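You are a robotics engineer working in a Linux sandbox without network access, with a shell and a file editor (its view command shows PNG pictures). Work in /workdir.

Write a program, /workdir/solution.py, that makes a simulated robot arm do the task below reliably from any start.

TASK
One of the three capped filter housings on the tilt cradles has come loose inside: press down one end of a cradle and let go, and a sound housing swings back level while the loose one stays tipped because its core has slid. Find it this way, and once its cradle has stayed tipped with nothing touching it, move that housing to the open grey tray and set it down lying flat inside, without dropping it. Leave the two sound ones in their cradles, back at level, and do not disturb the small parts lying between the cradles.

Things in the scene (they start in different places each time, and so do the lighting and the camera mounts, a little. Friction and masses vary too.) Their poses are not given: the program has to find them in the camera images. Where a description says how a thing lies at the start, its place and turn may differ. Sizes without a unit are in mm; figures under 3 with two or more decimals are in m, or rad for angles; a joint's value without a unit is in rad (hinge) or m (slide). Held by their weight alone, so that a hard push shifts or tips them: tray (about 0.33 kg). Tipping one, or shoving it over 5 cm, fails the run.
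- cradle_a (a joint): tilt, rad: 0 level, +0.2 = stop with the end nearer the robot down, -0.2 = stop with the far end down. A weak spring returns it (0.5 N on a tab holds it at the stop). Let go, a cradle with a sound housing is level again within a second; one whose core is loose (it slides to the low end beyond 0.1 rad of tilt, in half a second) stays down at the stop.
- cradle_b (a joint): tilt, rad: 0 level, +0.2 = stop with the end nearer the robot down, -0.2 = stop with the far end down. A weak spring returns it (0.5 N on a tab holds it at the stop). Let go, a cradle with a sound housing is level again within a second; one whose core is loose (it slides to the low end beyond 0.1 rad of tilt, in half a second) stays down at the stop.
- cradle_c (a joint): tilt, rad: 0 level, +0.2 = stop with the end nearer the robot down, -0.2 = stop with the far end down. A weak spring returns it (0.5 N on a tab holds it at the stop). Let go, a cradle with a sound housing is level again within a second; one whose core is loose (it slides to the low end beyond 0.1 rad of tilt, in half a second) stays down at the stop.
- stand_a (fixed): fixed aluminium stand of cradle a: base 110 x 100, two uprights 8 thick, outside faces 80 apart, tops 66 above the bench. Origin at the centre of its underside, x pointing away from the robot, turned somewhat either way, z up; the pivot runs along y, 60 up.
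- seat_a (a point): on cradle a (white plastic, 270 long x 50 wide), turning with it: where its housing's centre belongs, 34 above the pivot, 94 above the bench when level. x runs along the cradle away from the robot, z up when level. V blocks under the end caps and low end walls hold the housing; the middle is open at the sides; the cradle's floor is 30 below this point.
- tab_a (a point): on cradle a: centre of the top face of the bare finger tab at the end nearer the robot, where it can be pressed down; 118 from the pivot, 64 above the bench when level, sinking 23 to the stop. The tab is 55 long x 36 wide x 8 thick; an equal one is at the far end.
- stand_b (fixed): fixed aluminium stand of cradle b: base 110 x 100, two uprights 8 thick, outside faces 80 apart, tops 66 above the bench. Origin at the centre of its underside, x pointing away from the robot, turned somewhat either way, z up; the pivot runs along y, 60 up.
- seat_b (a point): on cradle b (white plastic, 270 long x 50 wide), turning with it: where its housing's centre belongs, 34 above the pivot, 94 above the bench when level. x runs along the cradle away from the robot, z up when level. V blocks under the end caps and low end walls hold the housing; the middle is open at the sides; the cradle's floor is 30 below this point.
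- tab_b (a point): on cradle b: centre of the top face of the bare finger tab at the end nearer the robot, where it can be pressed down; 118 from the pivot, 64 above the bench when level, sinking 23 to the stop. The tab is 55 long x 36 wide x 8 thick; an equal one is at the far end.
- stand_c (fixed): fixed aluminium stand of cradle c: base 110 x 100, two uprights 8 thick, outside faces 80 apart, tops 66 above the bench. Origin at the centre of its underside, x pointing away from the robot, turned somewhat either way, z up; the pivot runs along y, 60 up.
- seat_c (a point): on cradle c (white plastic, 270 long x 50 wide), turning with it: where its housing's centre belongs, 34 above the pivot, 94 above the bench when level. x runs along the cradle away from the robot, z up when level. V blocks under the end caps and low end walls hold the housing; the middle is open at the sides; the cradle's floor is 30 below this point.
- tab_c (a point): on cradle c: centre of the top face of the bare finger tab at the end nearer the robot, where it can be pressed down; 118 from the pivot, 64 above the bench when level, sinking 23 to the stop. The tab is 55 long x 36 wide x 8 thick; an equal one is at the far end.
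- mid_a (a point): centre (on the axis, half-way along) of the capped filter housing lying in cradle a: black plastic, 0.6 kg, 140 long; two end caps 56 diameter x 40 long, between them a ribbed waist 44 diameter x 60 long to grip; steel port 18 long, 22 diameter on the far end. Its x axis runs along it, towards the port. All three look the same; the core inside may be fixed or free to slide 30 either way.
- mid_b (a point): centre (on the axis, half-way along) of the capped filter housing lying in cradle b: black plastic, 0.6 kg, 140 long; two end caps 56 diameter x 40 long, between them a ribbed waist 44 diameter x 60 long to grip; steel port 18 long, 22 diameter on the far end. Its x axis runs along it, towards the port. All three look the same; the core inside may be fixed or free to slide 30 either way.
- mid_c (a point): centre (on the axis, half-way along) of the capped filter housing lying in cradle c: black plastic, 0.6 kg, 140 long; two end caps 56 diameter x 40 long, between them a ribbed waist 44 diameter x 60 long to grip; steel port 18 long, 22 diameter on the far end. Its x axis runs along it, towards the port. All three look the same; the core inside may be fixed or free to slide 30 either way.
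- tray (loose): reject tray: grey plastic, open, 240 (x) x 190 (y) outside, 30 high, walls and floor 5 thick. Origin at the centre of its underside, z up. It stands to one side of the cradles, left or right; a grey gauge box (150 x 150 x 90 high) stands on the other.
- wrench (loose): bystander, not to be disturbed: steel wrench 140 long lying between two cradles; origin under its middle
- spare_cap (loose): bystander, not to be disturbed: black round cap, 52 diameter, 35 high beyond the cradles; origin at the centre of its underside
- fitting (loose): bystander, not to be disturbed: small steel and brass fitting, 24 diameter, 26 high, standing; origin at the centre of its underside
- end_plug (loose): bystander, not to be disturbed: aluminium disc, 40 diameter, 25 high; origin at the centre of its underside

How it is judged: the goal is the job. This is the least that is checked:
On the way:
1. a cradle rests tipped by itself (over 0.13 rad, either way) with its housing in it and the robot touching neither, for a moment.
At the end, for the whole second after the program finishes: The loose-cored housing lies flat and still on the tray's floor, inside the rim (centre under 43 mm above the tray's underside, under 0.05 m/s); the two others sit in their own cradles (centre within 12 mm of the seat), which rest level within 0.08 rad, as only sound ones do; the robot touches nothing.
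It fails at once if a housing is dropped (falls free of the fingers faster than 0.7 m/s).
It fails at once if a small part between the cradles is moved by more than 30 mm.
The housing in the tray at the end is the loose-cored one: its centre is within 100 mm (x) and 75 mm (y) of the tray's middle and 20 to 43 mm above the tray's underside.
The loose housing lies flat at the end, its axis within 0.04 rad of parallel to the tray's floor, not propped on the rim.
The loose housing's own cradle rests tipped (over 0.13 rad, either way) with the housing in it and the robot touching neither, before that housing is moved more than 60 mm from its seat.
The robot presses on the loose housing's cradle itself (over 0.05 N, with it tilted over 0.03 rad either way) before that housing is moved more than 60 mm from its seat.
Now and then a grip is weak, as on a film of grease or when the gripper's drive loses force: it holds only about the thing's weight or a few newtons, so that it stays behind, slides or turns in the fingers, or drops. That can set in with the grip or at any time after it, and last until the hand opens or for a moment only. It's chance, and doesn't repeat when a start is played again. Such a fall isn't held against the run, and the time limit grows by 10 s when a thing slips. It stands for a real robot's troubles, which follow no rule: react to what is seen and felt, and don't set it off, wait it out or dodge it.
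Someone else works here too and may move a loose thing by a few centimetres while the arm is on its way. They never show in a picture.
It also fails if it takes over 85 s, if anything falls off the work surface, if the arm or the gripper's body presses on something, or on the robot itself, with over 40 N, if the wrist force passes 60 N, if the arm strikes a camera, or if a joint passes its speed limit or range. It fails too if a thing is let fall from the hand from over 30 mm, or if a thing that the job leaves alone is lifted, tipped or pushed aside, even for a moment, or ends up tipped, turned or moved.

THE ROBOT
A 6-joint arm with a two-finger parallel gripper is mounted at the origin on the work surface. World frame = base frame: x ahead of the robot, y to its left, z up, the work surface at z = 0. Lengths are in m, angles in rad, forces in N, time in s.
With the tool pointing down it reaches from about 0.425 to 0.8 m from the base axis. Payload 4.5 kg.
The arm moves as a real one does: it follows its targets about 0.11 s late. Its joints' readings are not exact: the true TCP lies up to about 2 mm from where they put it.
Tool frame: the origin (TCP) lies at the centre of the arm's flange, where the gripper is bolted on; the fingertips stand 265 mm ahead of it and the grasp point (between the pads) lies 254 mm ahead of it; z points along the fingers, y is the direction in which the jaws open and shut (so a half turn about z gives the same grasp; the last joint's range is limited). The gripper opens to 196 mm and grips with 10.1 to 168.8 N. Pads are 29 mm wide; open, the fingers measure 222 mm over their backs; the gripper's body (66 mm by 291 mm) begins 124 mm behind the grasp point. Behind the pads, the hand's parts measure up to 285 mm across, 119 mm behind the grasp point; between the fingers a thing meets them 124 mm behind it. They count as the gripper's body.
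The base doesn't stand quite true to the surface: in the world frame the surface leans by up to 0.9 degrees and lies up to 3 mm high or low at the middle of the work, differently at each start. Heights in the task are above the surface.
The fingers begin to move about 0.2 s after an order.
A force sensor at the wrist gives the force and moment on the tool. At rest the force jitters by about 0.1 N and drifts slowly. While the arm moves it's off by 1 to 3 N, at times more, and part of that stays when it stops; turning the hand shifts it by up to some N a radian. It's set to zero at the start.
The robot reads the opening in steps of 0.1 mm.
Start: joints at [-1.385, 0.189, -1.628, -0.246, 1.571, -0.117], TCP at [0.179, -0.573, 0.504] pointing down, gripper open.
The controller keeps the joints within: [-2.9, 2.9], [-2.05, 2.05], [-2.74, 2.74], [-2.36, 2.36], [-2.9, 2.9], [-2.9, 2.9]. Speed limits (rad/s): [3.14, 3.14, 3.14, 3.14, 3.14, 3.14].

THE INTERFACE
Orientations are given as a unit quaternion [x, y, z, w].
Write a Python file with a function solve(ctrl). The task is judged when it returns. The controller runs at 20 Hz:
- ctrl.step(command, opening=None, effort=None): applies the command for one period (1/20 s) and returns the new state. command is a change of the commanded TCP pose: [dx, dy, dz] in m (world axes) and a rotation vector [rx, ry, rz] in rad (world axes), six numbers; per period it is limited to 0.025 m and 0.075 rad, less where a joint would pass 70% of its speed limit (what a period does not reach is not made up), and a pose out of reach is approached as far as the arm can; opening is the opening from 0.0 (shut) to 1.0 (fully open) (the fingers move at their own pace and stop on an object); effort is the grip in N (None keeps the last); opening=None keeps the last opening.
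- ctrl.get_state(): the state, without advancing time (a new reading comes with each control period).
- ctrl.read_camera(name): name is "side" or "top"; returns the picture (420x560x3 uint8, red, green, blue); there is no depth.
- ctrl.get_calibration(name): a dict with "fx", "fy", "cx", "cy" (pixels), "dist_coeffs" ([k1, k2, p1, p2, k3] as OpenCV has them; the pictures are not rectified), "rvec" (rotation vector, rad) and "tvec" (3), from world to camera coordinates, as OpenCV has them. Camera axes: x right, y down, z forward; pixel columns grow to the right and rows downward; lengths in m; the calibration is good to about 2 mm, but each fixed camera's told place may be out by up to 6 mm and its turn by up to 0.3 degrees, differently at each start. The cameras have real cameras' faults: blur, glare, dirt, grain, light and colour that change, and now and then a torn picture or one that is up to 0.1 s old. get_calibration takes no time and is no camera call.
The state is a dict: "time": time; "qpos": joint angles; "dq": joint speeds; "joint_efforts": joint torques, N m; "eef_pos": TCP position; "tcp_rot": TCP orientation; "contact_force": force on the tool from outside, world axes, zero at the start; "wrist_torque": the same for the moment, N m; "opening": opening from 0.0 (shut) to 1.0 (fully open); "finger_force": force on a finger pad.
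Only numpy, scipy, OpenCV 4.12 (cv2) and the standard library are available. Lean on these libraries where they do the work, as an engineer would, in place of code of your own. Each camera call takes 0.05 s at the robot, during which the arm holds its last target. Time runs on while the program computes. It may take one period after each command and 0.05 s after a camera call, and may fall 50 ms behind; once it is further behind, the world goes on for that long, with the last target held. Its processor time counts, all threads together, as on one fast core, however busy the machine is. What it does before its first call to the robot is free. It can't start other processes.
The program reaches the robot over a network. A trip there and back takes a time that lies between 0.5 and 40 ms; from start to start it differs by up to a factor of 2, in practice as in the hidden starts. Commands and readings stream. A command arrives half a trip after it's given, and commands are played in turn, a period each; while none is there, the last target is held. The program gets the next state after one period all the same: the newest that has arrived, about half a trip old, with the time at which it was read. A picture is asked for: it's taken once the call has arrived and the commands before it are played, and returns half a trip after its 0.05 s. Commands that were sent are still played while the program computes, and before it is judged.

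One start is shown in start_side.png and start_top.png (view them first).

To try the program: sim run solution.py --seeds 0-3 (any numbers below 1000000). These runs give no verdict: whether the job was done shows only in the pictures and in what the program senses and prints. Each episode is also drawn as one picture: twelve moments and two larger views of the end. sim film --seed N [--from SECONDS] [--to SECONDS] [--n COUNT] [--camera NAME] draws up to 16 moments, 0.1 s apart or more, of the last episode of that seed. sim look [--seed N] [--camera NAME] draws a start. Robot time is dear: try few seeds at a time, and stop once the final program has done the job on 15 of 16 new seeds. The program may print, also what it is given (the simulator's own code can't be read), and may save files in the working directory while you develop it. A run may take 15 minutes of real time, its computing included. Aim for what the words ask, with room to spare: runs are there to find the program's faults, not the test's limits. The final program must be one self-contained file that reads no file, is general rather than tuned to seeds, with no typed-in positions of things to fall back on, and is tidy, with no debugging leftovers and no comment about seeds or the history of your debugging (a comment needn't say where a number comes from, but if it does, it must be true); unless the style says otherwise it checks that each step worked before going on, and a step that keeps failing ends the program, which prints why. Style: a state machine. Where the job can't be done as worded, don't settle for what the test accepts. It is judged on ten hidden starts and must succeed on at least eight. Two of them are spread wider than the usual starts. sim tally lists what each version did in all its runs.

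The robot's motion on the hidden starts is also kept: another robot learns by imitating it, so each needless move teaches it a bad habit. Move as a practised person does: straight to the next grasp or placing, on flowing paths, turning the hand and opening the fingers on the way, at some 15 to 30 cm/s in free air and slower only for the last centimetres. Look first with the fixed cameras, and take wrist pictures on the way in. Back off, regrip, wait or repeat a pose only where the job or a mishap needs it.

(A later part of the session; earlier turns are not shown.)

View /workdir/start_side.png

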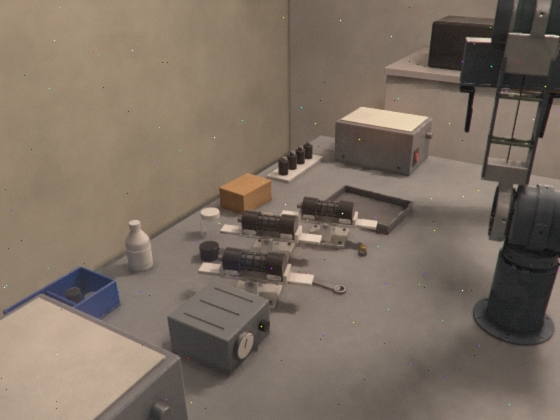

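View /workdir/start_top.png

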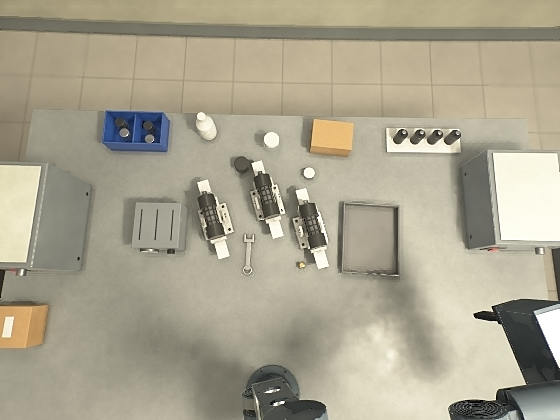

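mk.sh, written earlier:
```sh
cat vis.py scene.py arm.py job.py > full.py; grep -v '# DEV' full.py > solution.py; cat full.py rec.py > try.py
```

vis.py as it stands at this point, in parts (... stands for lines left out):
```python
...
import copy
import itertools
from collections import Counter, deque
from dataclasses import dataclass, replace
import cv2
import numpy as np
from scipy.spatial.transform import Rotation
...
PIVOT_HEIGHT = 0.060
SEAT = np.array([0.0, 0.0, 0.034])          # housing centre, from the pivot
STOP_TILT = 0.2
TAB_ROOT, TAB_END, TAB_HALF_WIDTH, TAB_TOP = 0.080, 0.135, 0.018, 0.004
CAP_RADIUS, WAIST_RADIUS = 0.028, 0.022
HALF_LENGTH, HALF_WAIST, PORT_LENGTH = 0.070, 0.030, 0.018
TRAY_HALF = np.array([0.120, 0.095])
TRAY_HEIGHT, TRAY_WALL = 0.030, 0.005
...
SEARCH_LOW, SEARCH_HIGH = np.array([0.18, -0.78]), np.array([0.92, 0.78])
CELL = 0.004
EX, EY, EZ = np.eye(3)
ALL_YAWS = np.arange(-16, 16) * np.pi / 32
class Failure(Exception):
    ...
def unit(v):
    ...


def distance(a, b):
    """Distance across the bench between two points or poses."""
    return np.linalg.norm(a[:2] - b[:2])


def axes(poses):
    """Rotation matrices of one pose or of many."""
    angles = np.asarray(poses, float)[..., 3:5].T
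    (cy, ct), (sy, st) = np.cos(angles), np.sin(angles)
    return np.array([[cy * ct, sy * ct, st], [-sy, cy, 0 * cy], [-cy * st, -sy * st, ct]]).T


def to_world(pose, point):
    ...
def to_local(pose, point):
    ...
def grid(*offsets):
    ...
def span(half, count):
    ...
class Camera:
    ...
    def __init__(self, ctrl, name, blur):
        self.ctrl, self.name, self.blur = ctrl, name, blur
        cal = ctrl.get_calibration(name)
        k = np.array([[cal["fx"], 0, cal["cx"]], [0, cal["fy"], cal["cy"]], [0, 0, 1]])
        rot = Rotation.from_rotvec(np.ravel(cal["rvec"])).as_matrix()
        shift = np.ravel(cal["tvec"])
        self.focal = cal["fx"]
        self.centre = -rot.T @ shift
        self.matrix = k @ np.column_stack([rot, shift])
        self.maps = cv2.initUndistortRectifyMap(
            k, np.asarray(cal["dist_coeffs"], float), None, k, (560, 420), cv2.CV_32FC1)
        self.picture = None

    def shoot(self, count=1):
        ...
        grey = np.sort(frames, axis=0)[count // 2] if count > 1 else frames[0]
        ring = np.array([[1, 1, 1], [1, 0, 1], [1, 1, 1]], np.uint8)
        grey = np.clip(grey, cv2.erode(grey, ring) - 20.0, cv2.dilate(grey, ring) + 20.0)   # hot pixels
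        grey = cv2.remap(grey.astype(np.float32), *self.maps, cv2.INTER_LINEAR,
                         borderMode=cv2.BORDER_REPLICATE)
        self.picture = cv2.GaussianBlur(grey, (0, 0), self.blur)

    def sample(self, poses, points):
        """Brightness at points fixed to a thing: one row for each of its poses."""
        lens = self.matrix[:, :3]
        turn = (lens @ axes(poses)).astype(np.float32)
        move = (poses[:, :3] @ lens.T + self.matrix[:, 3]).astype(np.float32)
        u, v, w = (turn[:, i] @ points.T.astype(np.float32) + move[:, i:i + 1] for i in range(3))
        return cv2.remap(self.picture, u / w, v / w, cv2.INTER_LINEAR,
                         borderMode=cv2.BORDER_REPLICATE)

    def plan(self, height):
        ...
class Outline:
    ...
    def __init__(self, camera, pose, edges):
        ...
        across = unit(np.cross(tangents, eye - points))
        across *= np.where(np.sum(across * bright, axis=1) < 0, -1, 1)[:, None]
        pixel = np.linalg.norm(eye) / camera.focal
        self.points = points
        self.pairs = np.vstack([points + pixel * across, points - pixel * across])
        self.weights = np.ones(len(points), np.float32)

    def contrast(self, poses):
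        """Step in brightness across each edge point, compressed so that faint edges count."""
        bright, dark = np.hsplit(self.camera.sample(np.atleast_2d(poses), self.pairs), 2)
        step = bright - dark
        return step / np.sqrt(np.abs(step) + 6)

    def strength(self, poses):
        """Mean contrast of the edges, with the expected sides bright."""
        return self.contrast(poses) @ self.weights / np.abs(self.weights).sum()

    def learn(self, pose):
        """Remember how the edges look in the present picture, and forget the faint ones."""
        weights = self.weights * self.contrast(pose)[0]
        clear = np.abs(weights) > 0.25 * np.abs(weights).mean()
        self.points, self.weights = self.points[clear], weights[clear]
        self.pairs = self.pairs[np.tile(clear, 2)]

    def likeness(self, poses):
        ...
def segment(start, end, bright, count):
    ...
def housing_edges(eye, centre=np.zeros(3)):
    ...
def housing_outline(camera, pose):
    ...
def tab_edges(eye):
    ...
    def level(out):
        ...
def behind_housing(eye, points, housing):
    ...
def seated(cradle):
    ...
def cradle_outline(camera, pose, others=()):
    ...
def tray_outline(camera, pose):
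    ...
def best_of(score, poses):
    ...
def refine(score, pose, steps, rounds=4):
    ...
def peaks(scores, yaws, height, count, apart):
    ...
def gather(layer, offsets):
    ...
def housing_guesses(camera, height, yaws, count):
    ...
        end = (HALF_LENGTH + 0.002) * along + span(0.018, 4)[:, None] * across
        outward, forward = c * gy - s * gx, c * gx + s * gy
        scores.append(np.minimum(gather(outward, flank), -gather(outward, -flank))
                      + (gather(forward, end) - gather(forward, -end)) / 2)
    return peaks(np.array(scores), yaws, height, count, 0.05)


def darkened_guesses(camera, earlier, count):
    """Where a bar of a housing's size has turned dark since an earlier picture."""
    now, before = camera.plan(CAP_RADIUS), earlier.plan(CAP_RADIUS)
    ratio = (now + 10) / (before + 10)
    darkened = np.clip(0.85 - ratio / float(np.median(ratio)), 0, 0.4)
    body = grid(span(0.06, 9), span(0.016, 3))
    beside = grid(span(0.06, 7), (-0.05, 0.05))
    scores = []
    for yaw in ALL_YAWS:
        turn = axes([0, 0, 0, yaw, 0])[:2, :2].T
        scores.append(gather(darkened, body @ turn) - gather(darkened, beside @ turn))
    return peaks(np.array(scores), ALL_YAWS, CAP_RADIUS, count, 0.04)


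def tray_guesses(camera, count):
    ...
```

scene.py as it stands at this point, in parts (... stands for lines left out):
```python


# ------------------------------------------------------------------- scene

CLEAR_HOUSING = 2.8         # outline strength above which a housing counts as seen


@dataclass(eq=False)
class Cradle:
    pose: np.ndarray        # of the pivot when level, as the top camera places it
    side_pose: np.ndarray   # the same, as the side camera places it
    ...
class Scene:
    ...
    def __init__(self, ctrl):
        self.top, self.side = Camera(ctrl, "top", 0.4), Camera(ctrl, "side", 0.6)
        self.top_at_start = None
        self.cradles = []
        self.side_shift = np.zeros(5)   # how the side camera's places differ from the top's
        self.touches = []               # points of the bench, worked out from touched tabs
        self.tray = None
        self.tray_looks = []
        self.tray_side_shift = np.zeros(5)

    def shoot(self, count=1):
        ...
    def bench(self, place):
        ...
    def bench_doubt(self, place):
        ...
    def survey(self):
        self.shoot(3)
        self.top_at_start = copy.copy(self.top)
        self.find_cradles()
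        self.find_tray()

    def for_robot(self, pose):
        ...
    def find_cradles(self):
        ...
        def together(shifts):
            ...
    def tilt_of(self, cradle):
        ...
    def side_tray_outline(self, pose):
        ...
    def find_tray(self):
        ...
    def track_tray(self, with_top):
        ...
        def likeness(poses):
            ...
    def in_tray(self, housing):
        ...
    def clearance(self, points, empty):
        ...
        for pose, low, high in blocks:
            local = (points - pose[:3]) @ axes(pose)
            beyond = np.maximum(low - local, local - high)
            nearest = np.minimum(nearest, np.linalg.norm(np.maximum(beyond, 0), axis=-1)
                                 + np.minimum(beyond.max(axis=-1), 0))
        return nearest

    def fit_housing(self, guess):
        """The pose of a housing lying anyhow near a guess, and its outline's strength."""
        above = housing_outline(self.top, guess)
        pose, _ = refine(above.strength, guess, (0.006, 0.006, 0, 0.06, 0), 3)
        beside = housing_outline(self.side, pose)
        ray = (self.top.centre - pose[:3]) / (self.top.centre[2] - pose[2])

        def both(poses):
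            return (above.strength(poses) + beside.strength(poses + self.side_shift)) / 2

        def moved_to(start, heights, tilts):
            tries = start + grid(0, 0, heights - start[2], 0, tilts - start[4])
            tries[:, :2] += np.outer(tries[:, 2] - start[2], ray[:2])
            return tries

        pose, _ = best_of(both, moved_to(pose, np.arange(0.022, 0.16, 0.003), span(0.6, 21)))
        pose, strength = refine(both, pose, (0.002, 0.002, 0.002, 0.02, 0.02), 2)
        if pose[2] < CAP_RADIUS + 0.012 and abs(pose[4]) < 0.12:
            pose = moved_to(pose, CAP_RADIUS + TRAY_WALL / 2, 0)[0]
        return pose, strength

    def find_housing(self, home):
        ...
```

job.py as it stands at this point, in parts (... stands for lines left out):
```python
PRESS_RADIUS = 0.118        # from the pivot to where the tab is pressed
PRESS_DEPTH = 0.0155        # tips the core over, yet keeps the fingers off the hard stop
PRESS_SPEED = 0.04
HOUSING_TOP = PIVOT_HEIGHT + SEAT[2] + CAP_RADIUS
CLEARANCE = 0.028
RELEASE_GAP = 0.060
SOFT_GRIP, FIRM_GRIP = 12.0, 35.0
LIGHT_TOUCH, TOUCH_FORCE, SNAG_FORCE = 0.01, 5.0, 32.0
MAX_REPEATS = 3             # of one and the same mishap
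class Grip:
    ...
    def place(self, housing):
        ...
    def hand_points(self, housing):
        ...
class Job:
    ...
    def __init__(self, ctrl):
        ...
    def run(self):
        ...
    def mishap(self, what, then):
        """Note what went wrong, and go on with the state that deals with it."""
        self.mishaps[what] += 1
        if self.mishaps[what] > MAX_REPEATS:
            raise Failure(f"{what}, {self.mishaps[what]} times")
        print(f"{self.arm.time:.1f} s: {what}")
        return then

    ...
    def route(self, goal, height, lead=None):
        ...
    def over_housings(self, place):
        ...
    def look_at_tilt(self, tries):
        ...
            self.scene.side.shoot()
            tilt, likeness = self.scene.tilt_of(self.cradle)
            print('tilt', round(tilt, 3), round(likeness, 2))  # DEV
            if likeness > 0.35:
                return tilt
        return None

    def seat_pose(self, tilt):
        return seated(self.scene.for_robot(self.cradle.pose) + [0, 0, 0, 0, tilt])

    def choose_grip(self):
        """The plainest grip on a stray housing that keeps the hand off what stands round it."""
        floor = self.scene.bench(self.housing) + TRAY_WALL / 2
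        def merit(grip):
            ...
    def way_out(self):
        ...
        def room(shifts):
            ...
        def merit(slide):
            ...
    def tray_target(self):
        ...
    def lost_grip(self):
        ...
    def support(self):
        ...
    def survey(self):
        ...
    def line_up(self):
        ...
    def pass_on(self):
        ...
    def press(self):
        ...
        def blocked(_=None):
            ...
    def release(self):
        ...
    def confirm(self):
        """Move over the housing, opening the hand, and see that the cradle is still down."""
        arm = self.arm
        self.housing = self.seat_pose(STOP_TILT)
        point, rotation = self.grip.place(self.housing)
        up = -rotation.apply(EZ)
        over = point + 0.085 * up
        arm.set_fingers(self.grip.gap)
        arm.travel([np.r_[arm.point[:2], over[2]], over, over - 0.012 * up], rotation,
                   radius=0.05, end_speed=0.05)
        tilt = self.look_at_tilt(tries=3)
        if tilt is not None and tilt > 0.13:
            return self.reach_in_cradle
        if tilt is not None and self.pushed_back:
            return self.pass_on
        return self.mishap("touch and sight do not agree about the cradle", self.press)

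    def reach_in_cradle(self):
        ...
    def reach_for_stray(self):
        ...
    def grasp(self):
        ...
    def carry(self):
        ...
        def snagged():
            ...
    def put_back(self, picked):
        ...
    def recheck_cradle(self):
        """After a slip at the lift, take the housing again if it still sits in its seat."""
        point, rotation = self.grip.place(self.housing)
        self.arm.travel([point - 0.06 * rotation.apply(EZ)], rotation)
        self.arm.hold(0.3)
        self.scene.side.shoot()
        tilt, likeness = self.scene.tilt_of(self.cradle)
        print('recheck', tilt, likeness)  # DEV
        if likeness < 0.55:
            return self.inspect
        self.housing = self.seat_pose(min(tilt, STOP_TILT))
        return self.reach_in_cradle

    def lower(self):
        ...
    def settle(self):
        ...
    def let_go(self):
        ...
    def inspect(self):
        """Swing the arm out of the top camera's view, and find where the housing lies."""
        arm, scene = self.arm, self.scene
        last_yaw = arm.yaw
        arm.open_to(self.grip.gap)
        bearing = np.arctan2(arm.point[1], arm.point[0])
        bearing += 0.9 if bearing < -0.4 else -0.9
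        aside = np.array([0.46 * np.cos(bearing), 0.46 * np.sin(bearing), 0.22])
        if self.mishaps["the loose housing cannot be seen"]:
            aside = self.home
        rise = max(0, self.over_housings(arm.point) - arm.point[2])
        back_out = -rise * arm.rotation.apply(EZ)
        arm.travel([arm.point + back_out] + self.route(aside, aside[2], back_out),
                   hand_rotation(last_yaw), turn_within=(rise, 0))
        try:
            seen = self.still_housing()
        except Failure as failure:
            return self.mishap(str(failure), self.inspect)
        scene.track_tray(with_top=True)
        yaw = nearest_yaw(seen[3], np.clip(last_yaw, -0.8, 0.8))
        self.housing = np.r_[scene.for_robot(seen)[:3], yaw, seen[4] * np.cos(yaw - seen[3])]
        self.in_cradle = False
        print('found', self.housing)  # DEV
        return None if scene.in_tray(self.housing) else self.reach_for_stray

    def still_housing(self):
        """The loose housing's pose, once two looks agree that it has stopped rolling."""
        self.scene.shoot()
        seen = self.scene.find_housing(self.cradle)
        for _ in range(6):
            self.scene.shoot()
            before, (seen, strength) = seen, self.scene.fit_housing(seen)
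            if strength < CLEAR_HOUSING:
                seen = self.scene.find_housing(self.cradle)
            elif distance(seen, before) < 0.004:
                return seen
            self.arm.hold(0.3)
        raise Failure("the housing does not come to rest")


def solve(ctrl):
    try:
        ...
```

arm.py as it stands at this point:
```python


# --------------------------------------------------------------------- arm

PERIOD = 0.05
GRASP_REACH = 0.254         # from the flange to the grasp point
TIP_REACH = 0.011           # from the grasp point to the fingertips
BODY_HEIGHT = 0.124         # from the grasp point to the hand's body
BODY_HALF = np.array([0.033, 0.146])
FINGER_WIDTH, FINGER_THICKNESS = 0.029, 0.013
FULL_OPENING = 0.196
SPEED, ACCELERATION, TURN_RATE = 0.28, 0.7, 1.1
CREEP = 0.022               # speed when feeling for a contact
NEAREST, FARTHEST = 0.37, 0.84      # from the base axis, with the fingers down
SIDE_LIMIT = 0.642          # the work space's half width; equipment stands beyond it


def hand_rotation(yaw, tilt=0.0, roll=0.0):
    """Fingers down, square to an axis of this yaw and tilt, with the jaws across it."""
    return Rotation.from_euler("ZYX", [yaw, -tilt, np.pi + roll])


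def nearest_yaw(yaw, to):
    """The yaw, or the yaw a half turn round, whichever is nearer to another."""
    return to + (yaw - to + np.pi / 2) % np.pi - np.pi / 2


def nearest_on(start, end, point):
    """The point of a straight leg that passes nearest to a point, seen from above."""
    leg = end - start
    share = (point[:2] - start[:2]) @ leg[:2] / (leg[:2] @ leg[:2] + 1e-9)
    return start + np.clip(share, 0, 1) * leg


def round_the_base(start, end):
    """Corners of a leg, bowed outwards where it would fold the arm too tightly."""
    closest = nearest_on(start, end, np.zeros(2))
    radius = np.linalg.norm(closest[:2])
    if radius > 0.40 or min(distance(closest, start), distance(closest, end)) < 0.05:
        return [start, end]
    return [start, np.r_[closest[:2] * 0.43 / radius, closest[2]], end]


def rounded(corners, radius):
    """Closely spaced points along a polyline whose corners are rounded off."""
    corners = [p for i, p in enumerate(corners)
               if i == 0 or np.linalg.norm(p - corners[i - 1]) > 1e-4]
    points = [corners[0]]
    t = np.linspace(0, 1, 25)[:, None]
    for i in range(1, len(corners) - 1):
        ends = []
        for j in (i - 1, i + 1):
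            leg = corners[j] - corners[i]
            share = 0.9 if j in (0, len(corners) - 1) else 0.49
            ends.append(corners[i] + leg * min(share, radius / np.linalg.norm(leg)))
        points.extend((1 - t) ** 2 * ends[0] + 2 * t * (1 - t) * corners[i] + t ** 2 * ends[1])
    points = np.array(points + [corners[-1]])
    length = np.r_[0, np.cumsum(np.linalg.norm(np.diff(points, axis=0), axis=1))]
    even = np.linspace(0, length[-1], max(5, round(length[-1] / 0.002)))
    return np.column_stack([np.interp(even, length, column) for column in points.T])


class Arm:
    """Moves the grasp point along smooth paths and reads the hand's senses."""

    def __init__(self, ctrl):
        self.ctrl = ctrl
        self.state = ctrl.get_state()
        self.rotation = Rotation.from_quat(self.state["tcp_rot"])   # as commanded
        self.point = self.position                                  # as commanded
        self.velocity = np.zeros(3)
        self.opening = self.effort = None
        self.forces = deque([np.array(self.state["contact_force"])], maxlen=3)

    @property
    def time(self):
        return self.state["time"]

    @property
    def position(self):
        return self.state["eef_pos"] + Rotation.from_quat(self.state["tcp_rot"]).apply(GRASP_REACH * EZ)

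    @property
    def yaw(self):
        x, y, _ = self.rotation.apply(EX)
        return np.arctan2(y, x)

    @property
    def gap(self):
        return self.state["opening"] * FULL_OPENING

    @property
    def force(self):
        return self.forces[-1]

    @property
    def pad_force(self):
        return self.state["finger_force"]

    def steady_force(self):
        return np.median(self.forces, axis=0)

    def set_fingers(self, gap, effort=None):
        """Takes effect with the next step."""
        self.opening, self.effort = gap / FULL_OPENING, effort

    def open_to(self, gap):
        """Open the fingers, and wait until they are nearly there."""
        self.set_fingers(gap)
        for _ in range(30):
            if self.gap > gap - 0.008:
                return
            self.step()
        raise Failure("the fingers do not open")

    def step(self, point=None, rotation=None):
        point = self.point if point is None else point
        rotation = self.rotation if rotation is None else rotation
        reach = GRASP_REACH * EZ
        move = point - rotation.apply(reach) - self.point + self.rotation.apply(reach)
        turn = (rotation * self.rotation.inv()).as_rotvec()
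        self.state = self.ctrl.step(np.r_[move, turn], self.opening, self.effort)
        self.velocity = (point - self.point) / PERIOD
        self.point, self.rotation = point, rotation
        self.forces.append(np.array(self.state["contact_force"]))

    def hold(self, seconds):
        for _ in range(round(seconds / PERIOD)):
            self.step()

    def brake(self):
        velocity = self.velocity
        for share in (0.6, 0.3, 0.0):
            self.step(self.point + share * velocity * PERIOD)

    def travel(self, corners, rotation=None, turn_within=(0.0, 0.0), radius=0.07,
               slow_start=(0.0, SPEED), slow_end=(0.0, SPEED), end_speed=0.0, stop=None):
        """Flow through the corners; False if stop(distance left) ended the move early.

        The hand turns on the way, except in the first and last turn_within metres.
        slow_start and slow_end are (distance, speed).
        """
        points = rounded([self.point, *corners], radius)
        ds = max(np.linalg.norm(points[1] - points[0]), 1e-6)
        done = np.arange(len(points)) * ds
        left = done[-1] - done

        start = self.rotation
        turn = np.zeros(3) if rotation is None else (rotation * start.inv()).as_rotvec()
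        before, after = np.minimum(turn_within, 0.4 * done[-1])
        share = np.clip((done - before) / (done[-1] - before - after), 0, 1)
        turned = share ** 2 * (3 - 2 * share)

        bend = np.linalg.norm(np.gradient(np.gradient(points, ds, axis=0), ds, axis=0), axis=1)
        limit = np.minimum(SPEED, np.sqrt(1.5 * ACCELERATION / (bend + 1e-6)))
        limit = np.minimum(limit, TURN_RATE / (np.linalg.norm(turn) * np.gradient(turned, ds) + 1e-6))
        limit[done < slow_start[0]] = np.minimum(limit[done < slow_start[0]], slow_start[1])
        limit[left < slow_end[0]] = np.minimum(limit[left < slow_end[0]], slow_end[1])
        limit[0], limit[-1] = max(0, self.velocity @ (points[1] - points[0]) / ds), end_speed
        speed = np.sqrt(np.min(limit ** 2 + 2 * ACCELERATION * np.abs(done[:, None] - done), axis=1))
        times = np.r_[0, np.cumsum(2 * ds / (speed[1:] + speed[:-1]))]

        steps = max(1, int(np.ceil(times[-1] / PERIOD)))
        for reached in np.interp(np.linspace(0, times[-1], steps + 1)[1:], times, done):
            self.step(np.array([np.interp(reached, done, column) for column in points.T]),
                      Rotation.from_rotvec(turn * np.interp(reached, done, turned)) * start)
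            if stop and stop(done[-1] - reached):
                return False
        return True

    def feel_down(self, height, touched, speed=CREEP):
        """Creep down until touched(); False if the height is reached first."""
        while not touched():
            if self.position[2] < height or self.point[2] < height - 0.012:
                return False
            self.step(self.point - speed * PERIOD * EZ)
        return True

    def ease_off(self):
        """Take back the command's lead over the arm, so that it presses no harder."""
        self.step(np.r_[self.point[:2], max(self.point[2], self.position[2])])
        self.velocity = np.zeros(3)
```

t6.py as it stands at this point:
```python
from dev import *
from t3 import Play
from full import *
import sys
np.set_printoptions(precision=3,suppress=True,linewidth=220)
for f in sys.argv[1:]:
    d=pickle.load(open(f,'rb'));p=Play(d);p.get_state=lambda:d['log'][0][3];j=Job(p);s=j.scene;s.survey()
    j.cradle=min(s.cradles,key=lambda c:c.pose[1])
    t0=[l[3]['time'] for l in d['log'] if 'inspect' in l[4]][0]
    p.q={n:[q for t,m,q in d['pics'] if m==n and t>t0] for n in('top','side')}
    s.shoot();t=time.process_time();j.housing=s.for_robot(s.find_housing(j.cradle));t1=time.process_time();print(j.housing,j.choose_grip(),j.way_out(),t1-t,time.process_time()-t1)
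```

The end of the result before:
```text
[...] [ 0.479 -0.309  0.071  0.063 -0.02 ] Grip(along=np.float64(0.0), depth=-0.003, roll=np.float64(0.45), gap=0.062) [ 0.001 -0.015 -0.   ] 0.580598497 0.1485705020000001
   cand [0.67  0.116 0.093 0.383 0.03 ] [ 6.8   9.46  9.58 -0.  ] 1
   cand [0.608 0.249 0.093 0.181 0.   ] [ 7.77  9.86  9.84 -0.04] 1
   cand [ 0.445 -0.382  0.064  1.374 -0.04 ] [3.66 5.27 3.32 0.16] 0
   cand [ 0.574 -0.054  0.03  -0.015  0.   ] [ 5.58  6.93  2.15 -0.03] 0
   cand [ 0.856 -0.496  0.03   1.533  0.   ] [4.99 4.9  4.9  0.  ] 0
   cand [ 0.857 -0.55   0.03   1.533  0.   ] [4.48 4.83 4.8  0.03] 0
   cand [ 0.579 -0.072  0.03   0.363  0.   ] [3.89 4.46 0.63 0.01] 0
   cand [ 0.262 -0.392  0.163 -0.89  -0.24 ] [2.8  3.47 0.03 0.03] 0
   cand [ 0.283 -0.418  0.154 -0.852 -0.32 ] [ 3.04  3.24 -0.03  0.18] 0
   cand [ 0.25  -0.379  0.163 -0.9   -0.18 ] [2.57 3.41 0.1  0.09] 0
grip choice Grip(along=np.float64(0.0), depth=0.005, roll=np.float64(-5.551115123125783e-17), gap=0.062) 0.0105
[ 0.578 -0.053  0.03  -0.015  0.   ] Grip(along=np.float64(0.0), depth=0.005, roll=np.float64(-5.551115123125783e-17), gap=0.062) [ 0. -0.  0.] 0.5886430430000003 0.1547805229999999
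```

```bash
cd /workdir; cat > ed.py <<'E'
def edit(fn,*pairs):
    s=open(fn).read()
    for p in pairs:
        if len(p)==2:
            assert p[0] in s,p[0]
            s=s.replace(*p)
        else:
            i=s.index(p[0]);j=s.index(p[1],i) if p[1] else len(s);s=s[:i]+p[2]+s[j:]
    open(fn,'w').write(s)
E
python3 - <<'E'
from ed import edit
edit('vis.py',("    def sample(self",'''    def darkening(self):
        """A view whose picture tells, from 0 to 1, what has turned dark since the first one."""
        ratio = (self.picture + 10) / (self.first + 10)
        view = copy.copy(self)
        view.picture = np.clip((0.85 - ratio / float(np.median(ratio[::4, ::4]))) / 0.3, 0, 1)
        return view

    def sample(self'''),
("        self.picture = None\n","        self.picture = self.first = None\n"),
("def darkened_guesses","    body = grid",'''def darkened_guesses(view, count):
    """Where a bar of a housing's size has turned dark."""
    darkened = view.plan(CAP_RADIUS)
'''))
edit('scene.py',("        self.top_at_start = None\n",""),("        self.top_at_start = copy.copy(self.top)\n","        self.top.first, self.side.first = self.top.picture, self.side.picture\n"),
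("CLEAR_HOUSING = 2.8         # outline strength above which a housing counts as seen","CLEAR_HOUSING = 4.5         # evidence above which a housing counts as seen"),
("    def fit_housing",None,'''    def fit_housing(self, guess, darkened):
        """The pose of a housing near a guess, and the evidence for it.

        The evidence is its outline in both pictures, and its body having turned them dark.
        """
        body = grid(span(0.06, 7), span(0.014, 3), 0)

        def evidence(outline, view, poses):
            return outline.strength(poses) + 4 * view.sample(poses, body).mean(axis=1)

        above = housing_outline(self.top, guess)
        pose, _ = refine(lambda poses: evidence(above, darkened[0], poses), guess, (0.008, 0.008, 0, 0.08, 0), 3)
        beside = housing_outline(self.side, pose)
        ray = (self.top.centre - pose[:3]) / (self.top.centre[2] - pose[2])

        def both(poses):
            return (evidence(above, darkened[0], poses)
                    + evidence(beside, darkened[1], poses + self.side_shift)) / 2

        def moved_to(start, heights, tilts):
            tries = start + grid(0, 0, heights - start[2], 0, tilts - start[4])
            tries[:, :2] += np.outer(tries[:, 2] - start[2], ray[:2])
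            return tries

        pose, _ = best_of(both, moved_to(pose, np.arange(0.022, 0.16, 0.003), span(0.6, 21)))
        for steps in ((0.008, 0.004, 0, 0.05, 0), (0.002, 0.002, 0.002, 0, 0.02)):
            pose, value = refine(both, pose, steps, 3)
        if pose[2] < CAP_RADIUS + 0.012 and abs(pose[4]) < 0.12:
            pose = moved_to(pose, CAP_RADIUS + TRAY_WALL / 2, 0)[0]
        return pose, value

    def find_housing(self, home, hand, near=None):
        """Take new pictures and find the housing that belongs in a cradle, wherever it lies."""
        self.shoot()
        darkened = self.top.darkening(), self.side.darkening()
        guesses = [near] if near is not None else [seated(home.pose)] + darkened_guesses(darkened[0], 8)
        fits = []
        for guess in guesses:
            if abs(bearing(guess) - bearing(hand)) < 0.4:
                continue
            pose, evidence = self.fit_housing(guess, darkened)
            seats = [c for c in self.cradles if np.linalg.norm(pose[:3] - seated(c.pose)[:3]) < 0.04]
            print('   cand', pose, round(evidence, 2), len(seats))  # DEV
            if evidence > CLEAR_HOUSING and all(cradle is home for cradle in seats):
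                fits.append((evidence, pose))
        return max(fits, key=lambda fit: fit[0])[1] if fits else None
'''))
edit('vis.py',("def axes(poses)",'''def bearing(place):
    """Direction of a point or pose from the robot's base."""
    return np.arctan2(place[1], place[0])


def axes(poses)'''))
edit('job.py',("        bearing = np.arctan2(arm.point[1]","        if self.mishaps[",'''        away = bearing(arm.point) + (0.9 if bearing(arm.point) < -0.4 else -0.9)
        aside = np.array([0.46 * np.cos(away), 0.46 * np.sin(away), 0.22])
'''),
('''        try:
            seen = self.still_housing()
        except Failure as failure:
            return self.mishap(str(failure), self.inspect)
''','''        seen = self.still_housing()
        if seen is None:
            return self.mishap("the loose housing cannot be seen", self.inspect)
'''),
("    def still_housing","\n\ndef solve",'''    def still_housing(self):
        """The loose housing's pose, once two looks agree that it has stopped rolling."""
        seen = None
        for _ in range(6):
            before, seen = seen, self.scene.find_housing(self.cradle, self.arm.point, near=seen)
            if seen is None and before is None:
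                break
            if seen is not None and before is not None and distance(seen, before) < 0.005:
                return seen
            self.arm.hold(0.15)
        return None
'''))
edit('arm.py',("        x, y, _ = self.rotation.apply(EX)\n        return np.arctan2(y, x)","        return bearing(self.rotation.apply(EX))"))
edit('t6.py',("s.shoot();t=time.process_time();j.housing=s.for_robot(s.find_housing(j.cradle))","t=time.process_time();h=s.find_housing(j.cradle,np.array([.2,-.4]));s.find_housing(j.cradle,np.array([.2,-.4]),h);j.housing=s.for_robot(h)"))
E
sh mk.sh;OPENBLAS_NUM_THREADS=1 python3 t6.py data/r_1799219097436256927.pkl data/r_1799219067991074257.pkl
```

```text
   cand [ 0.48  -0.231  0.107  0.127  0.015] 1.49 1
   cand [ 0.512 -0.081  0.02   0.368 -0.62 ] 5.35 0
   cand [ 0.472 -0.093  0.019  0.159 -0.275] 4.33 0
   cand [ 0.536 -0.081  0.025  0.176 -0.62 ] 5.26 0
grip choice Grip(along=np.float64(-0.052), depth=0.005, roll=np.float64(-5.551115123125783e-17), gap=0.074) 0.00686
[ 0.513 -0.081  0.02   0.368 -0.62 ] Grip(along=np.float64(-0.052), depth=0.005, roll=np.float64(-5.551115123125783e-17), gap=0.074) [-0.028 -0.011  0.   ] 0.22167669599999995 0.19298495800000004
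   cand [ 0.636 -0.151  0.112 -0.32  -0.2  ] 1.94 1
   cand [ 0.58  -0.071  0.03   0.328  0.   ] 6.7 0
   cand [ 0.52  -0.077  0.034 -0.407 -0.405] 5.25 0
   cand [ 0.578 -0.071  0.03   0.337  0.   ] 6.69 0
   cand [ 0.65  -0.045  0.032  0.281  0.37 ] 4.66 0
   cand [ 0.58  -0.071  0.03   0.328  0.   ] 6.68 0
grip choice Grip(along=np.float64(0.009), depth=0.005, roll=np.float64(-0.15000000000000002), gap=0.062) 0.008018420786552532
[ 0.584 -0.07   0.03   0.328  0.   ] Grip(along=np.float64(0.009), depth=0.005, roll=np.float64(-0.15000000000000002), gap=0.062) [-0.005  0.014  0.   ] 0.32887217599999996 0.19418302700000023
```

```bash
cd /workdir; python3 - <<'E'
from ed import edit
edit('vis.py',("CAP_RADIUS, count, 0.04)","CAP_RADIUS, count, 0.08)"))
edit('scene.py',("    def fit_housing",None,'''    def housing_evidence(self, darkened, guess):
        """A score for poses near a guess: the outline in both pictures, and their turning dark."""
        body = grid(span(0.06, 7), span(0.014, 3), 0)
        views = [(housing_outline(camera, guess), dark, shift) for camera, dark, shift
                 in zip((self.top, self.side), darkened, (0, self.side_shift))]

        def evidence(poses):
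            return sum(outline.strength(poses + shift) + 3 * dark.sample(poses + shift, body).mean(axis=1)
                       for outline, dark, shift in views) / 2

        return evidence

    def fit_housing(self, darkened, guess):
        """The housing's pose near a guess, lying flat or propped up, and the evidence for it."""
        places = guess * [1, 1, 0, 0, 0] + grid(span(0.04, 17), span(0.04, 17), LYING_HEIGHT, 0, 0)
        fits = []
        for turn in np.outer(guess[3] + span(0.6, 13), [0, 0, 0, 1, 0]):
            fits.append(best_of(self.housing_evidence(darkened, places.mean(axis=0) + turn), places + turn))
        flat = max(fits, key=lambda fit: fit[1])[0]
        flat, flat_value = refine(self.housing_evidence(darkened, flat), flat, (0.002, 0.002, 0, 0.03, 0), 3)

        pose, _ = refine(housing_outline(self.top, guess).strength, guess, (0.006, 0.006, 0, 0.06, 0), 3)
        tries = pose + grid(0, 0, np.arange(0.03, 0.16, 0.003) - pose[2], 0, span(0.6, 21) - pose[4])
        ray = self.top.centre - pose[:3]
        tries[:, :2] += np.outer(tries[:, 2] - pose[2], ray[:2] / ray[2])
        tries = tries[tries[:, 2] > CAP_RADIUS + 0.05 * np.abs(tries[:, 4])]
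        evidence = self.housing_evidence(darkened, pose)
        pose, value = refine(evidence, best_of(evidence, tries)[0], (0.002, 0.002, 0.002, 0.02, 0.02), 2)
        propped = pose[2] > LYING_HEIGHT + 0.01 or abs(pose[4]) > 0.12
        print('   cand', flat, round(flat_value, 2), pose, round(value, 2))  # DEV
        return (pose, value) if propped and value > flat_value + 0.3 else (flat, flat_value)

    def find_housing(self, home, hand, near=None):
        """Take new pictures and find the housing that belongs in a cradle, wherever it lies."""
        self.shoot()
        darkened = self.top.darkening(), self.side.darkening()
        if near is None:
            guesses = [seated(home.pose)] + darkened_guesses(darkened[0], 6)
        else:
            guesses = [near]
        fits = []
        for guess in guesses:
            if abs(bearing(guess) - bearing(hand)) > 0.4:
                pose, evidence = self.fit_housing(darkened, guess)
                seats = [c for c in self.cradles if np.linalg.norm(pose[:3] - seated(c.pose)[:3]) < 0.04]
                if evidence > CLEAR_HOUSING and all(cradle is home for cradle in seats):
                    fits.append((evidence, pose))
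        return max(fits, key=lambda fit: fit[0])[1] if fits else None
'''),("CLEAR_HOUSING =","LYING_HEIGHT = CAP_RADIUS + TRAY_WALL / 2   # of a housing's axis, on the bench or in the tray\nCLEAR_HOUSING ="))
E
sh mk.sh;OPENBLAS_NUM_THREADS=1 python3 t6.py data/r_1799219097436256927.pkl data/r_1799219067991074257.pkl
```

```text
   cand [ 0.453 -0.214  0.03   0.277  0.   ] 3.08 [ 0.486 -0.269  0.114  0.205  0.07 ] 1.7
   cand [ 0.517 -0.035  0.03   0.713  0.   ] 4.78 [ 0.501 -0.078  0.102  0.481  0.26 ] 4.21
   cand [ 0.516 -0.035  0.03   0.713  0.   ] 4.86 [ 0.517 -0.039  0.027  0.763  0.04 ] 5.11
grip choice Grip(along=np.float64(0.0), depth=0.005, roll=np.float64(-5.551115123125783e-17), gap=0.062) 0.0105
[ 0.517 -0.034  0.03   0.713  0.   ] Grip(along=np.float64(0.0), depth=0.005, roll=np.float64(-5.551115123125783e-17), gap=0.062) [-0.029  0.034  0.   ] 0.5955729460000001 0.3407539759999998
   cand [ 0.638 -0.128  0.03  -0.415  0.   ] 2.26 [ 0.654 -0.157  0.102 -0.32  -0.31 ] 1.94
   cand [ 0.575 -0.053  0.03  -0.007  0.   ] 5.92 [ 0.581 -0.07   0.024  0.333 -0.06 ] 5.85
   cand [ 0.541 -0.072  0.03  -0.723  0.   ] 3.86 [ 0.519 -0.074  0.048 -0.408 -0.18 ] 4.76
   cand [ 0.651 -0.046  0.03   0.248  0.   ] 3.36 [ 0.642 -0.043  0.07   0.273 -0.1  ] 3.59
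   cand [ 0.575 -0.053  0.03  -0.007  0.   ] 5.89 [ 0.577 -0.054  0.024 -0.017 -0.06 ] 6.61
grip choice Grip(along=np.float64(0.0), depth=0.005, roll=np.float64(-5.551115123125783e-17), gap=0.062) 0.0105
[ 0.578 -0.052  0.03  -0.007  0.   ] Grip(along=np.float64(0.0), depth=0.005, roll=np.float64(-5.551115123125783e-17), gap=0.062) [ 0. -0.  0.] 0.8362778939999997 0.1763506920000002
```

```bash
cd /workdir; cat >> t6.py <<'E'
    import full as V
    row=[]
    for cam,sh,(x0,y0) in((s.top,0,(200,150)),(s.side,s.side_shift,(190,160))):
        im=big(cam,4);draw(im,V,housing_outline(cam,h),h+sh,4,(0,0,255));dk=cam.darkening();dk.picture=dk.picture*255
        row+=[x[y0*4:y0*4+560,x0*4:x0*4+640] for x in (im,big(dk,4))]
    L=globals().get('L',[])+[np.hstack(row)]
cv2.imwrite('t.png',np.vstack(L))
E
OPENBLAS_NUM_THREADS=1 python3 t6.py data/r_1799219097436256927.pkl data/r_1799219067991074257.pkl >/dev/null
```

View /workdir/t.png

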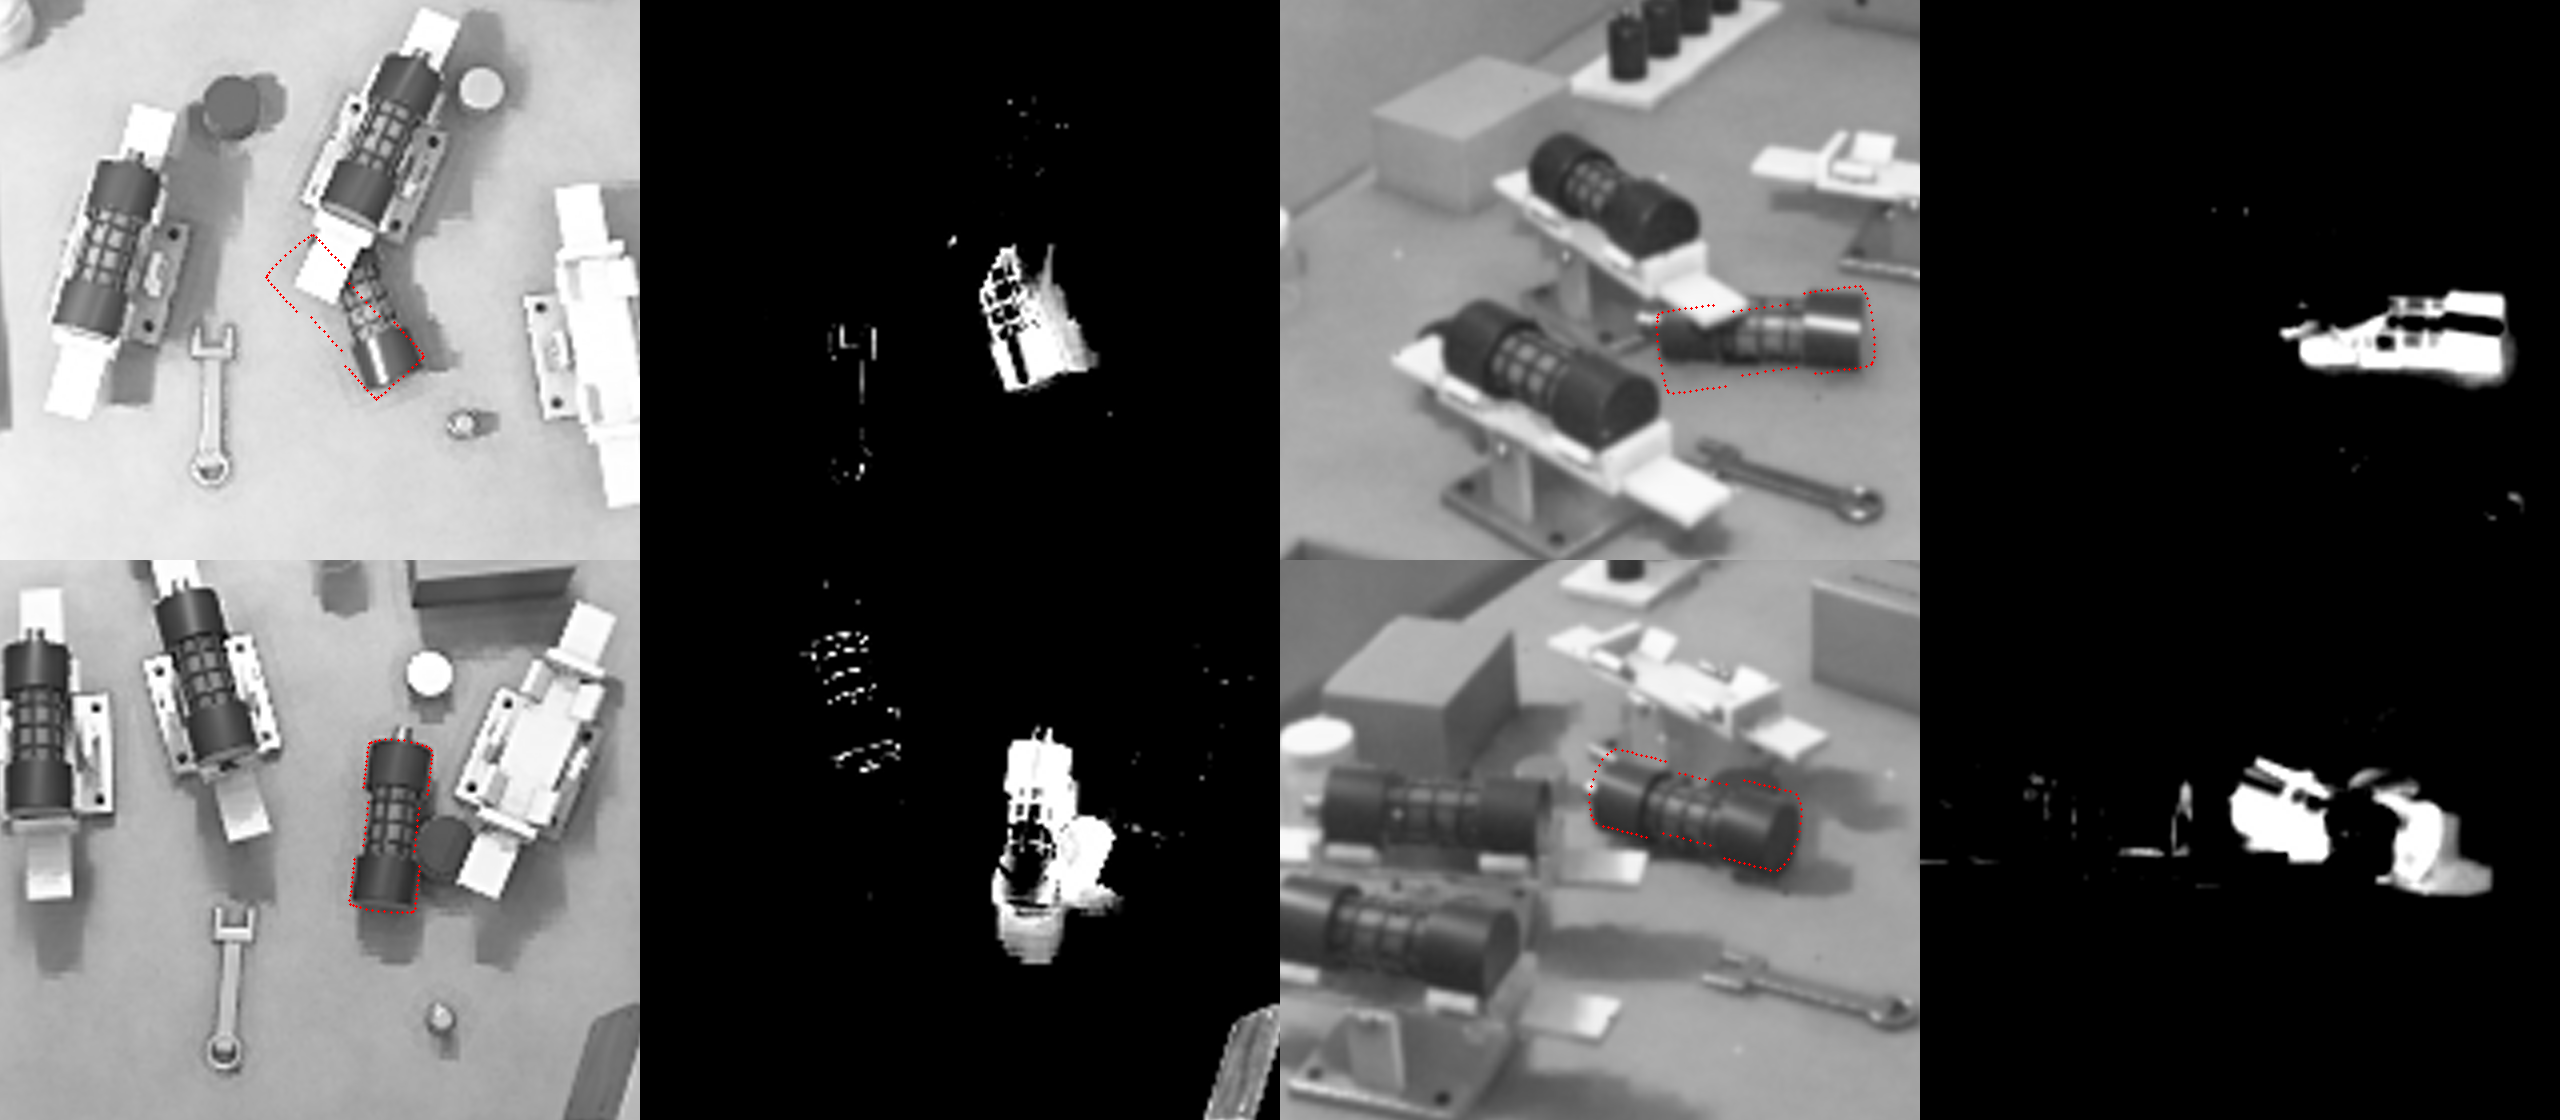

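```bash
cd /workdir; python3 - <<'E'
from ed import edit
edit('vis.py',("(self.first + 10)","(self.first.picture + 10)"),
("        self.picture = self.first = None\n","        self.picture = None\n        self.first = None       # this camera with the picture it took at the start\n"),
('''    def contrast(self, poses):''','''    def contrast(self, poses, camera=None):'''),
("np.hsplit(self.camera.sample(","np.hsplit((camera or self.camera).sample("),
("    def learn(",'''    def novelty(self, poses):
        """Mean contrast of the edges, beyond what was there at the start."""
        old = np.maximum(self.contrast(poses, self.camera.first), 0)
        return np.maximum(self.contrast(poses) - old, -1).mean(axis=1)

    def learn('''))
edit('scene.py',("self.top.picture, self.side.picture","copy.copy(self.top), copy.copy(self.side)"),
("outline.strength(poses + shift) + 3 *","outline.novelty(poses + shift) + 2 *"),
("the outline in both pictures, and their turning dark","a new outline round a newly dark body"),
("span(0.04, 17), span(0.04, 17), LYING_HEIGHT","span(0.04, 15), span(0.04, 15), CAP_RADIUS"),
("(0.002, 0.002, 0, 0.03, 0), 3)\n","(0.002, 0.002, 0.001, 0.03, 0), 2)\n        flat[2] = LYING_HEIGHT\n"),
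("housing_outline(self.top, guess).strength","housing_outline(self.top, guess).novelty"),
("CLEAR_HOUSING = 4.5","CLEAR_HOUSING = 3.4"),
("""        if near is None:
            guesses = [seated(home.pose)] + darkened_guesses(darkened[0], 6)
        else:
            guesses = [near]
""","""        guesses = darkened_guesses(darkened[0], 6) if near is None else [near]
"""),("find the housing that belongs in a cradle, wherever it lies","find the housing that has left its home cradle"))
edit('job.py',("        self.arm.hold(0.3)\n        self.scene.side.shoot()","        return self.reach_in_cradle\n",'''        self.arm.hold(0.3)
        if not self.still_seated():
            return self.inspect
'''),
("    def seat_pose",'''    def still_seated(self):
        """Whether the loose housing sits in its cradle as before; if so, notes its pose."""
        self.scene.side.shoot()
        tilt, likeness = self.scene.tilt_of(self.cradle)
        print('recheck', tilt, likeness)  # DEV
        self.in_cradle = likeness > 0.6
        if self.in_cradle:
            self.housing, self.grip = self.seat_pose(min(tilt, STOP_TILT)), Grip()
        return self.in_cradle

    def seat_pose'''),
("        seen = self.still_housing()\n","""        seen = self.still_housing()
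        if seen is None and self.still_seated():
            return self.reach_for_stray
"""))
E
sh mk.sh;OPENBLAS_NUM_THREADS=1 python3 t6.py data/r_1799219097436256927.pkl data/r_1799219067991074257.pkl; sed -i 's/^        fn = .*/        fn = "\/workdir\/data\/r_%d.pkl" % time.time_ns(); print(fn)/' rec.py
```

```text
   cand [ 0.527 -0.052  0.03   0.361  0.   ] 4.59 [ 0.524 -0.078  0.07   0.281  0.25 ] 2.95
   cand [ 0.528 -0.053  0.03   0.346  0.   ] 4.95 [ 0.528 -0.053  0.024  0.346 -0.03 ] 4.99
grip choice Grip(along=np.float64(-0.052), depth=0.005, roll=np.float64(-5.551115123125783e-17), gap=0.074) 0.00686
[ 0.528 -0.051  0.03   0.361  0.   ] Grip(along=np.float64(-0.052), depth=0.005, roll=np.float64(-5.551115123125783e-17), gap=0.074) [-0.07  -0.026 -0.   ] 0.736785655 0.30133148
   cand [ 0.576 -0.054  0.03  -0.022  0.   ] 4.78 [ 0.582 -0.071  0.024  0.333  0.02 ] 4.43
   cand [ 0.54  -0.053  0.03   0.177  0.   ] 2.85 [ 0.522 -0.077  0.039 -0.403  0.34 ] 3.04
   cand [ 0.653 -0.046  0.03   0.238  0.   ] 2.62 [ 0.67  -0.043  0.024  0.243  0.06 ] 2.44
   cand [ 0.576 -0.054  0.03  -0.022  0.   ] 4.77 [ 0.576 -0.054  0.031 -0.017 -0.14 ] 4.6
grip choice Grip(along=np.float64(0.0), depth=0.005, roll=np.float64(-5.551115123125783e-17), gap=0.062) 0.0105
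[ 0.58  -0.053  0.03  -0.022  0.   ] Grip(along=np.float64(0.0), depth=0.005, roll=np.float64(-5.551115123125783e-17), gap=0.062) [ 0. -0.  0.] 1.3687811339999998 0.3297978720000003
```

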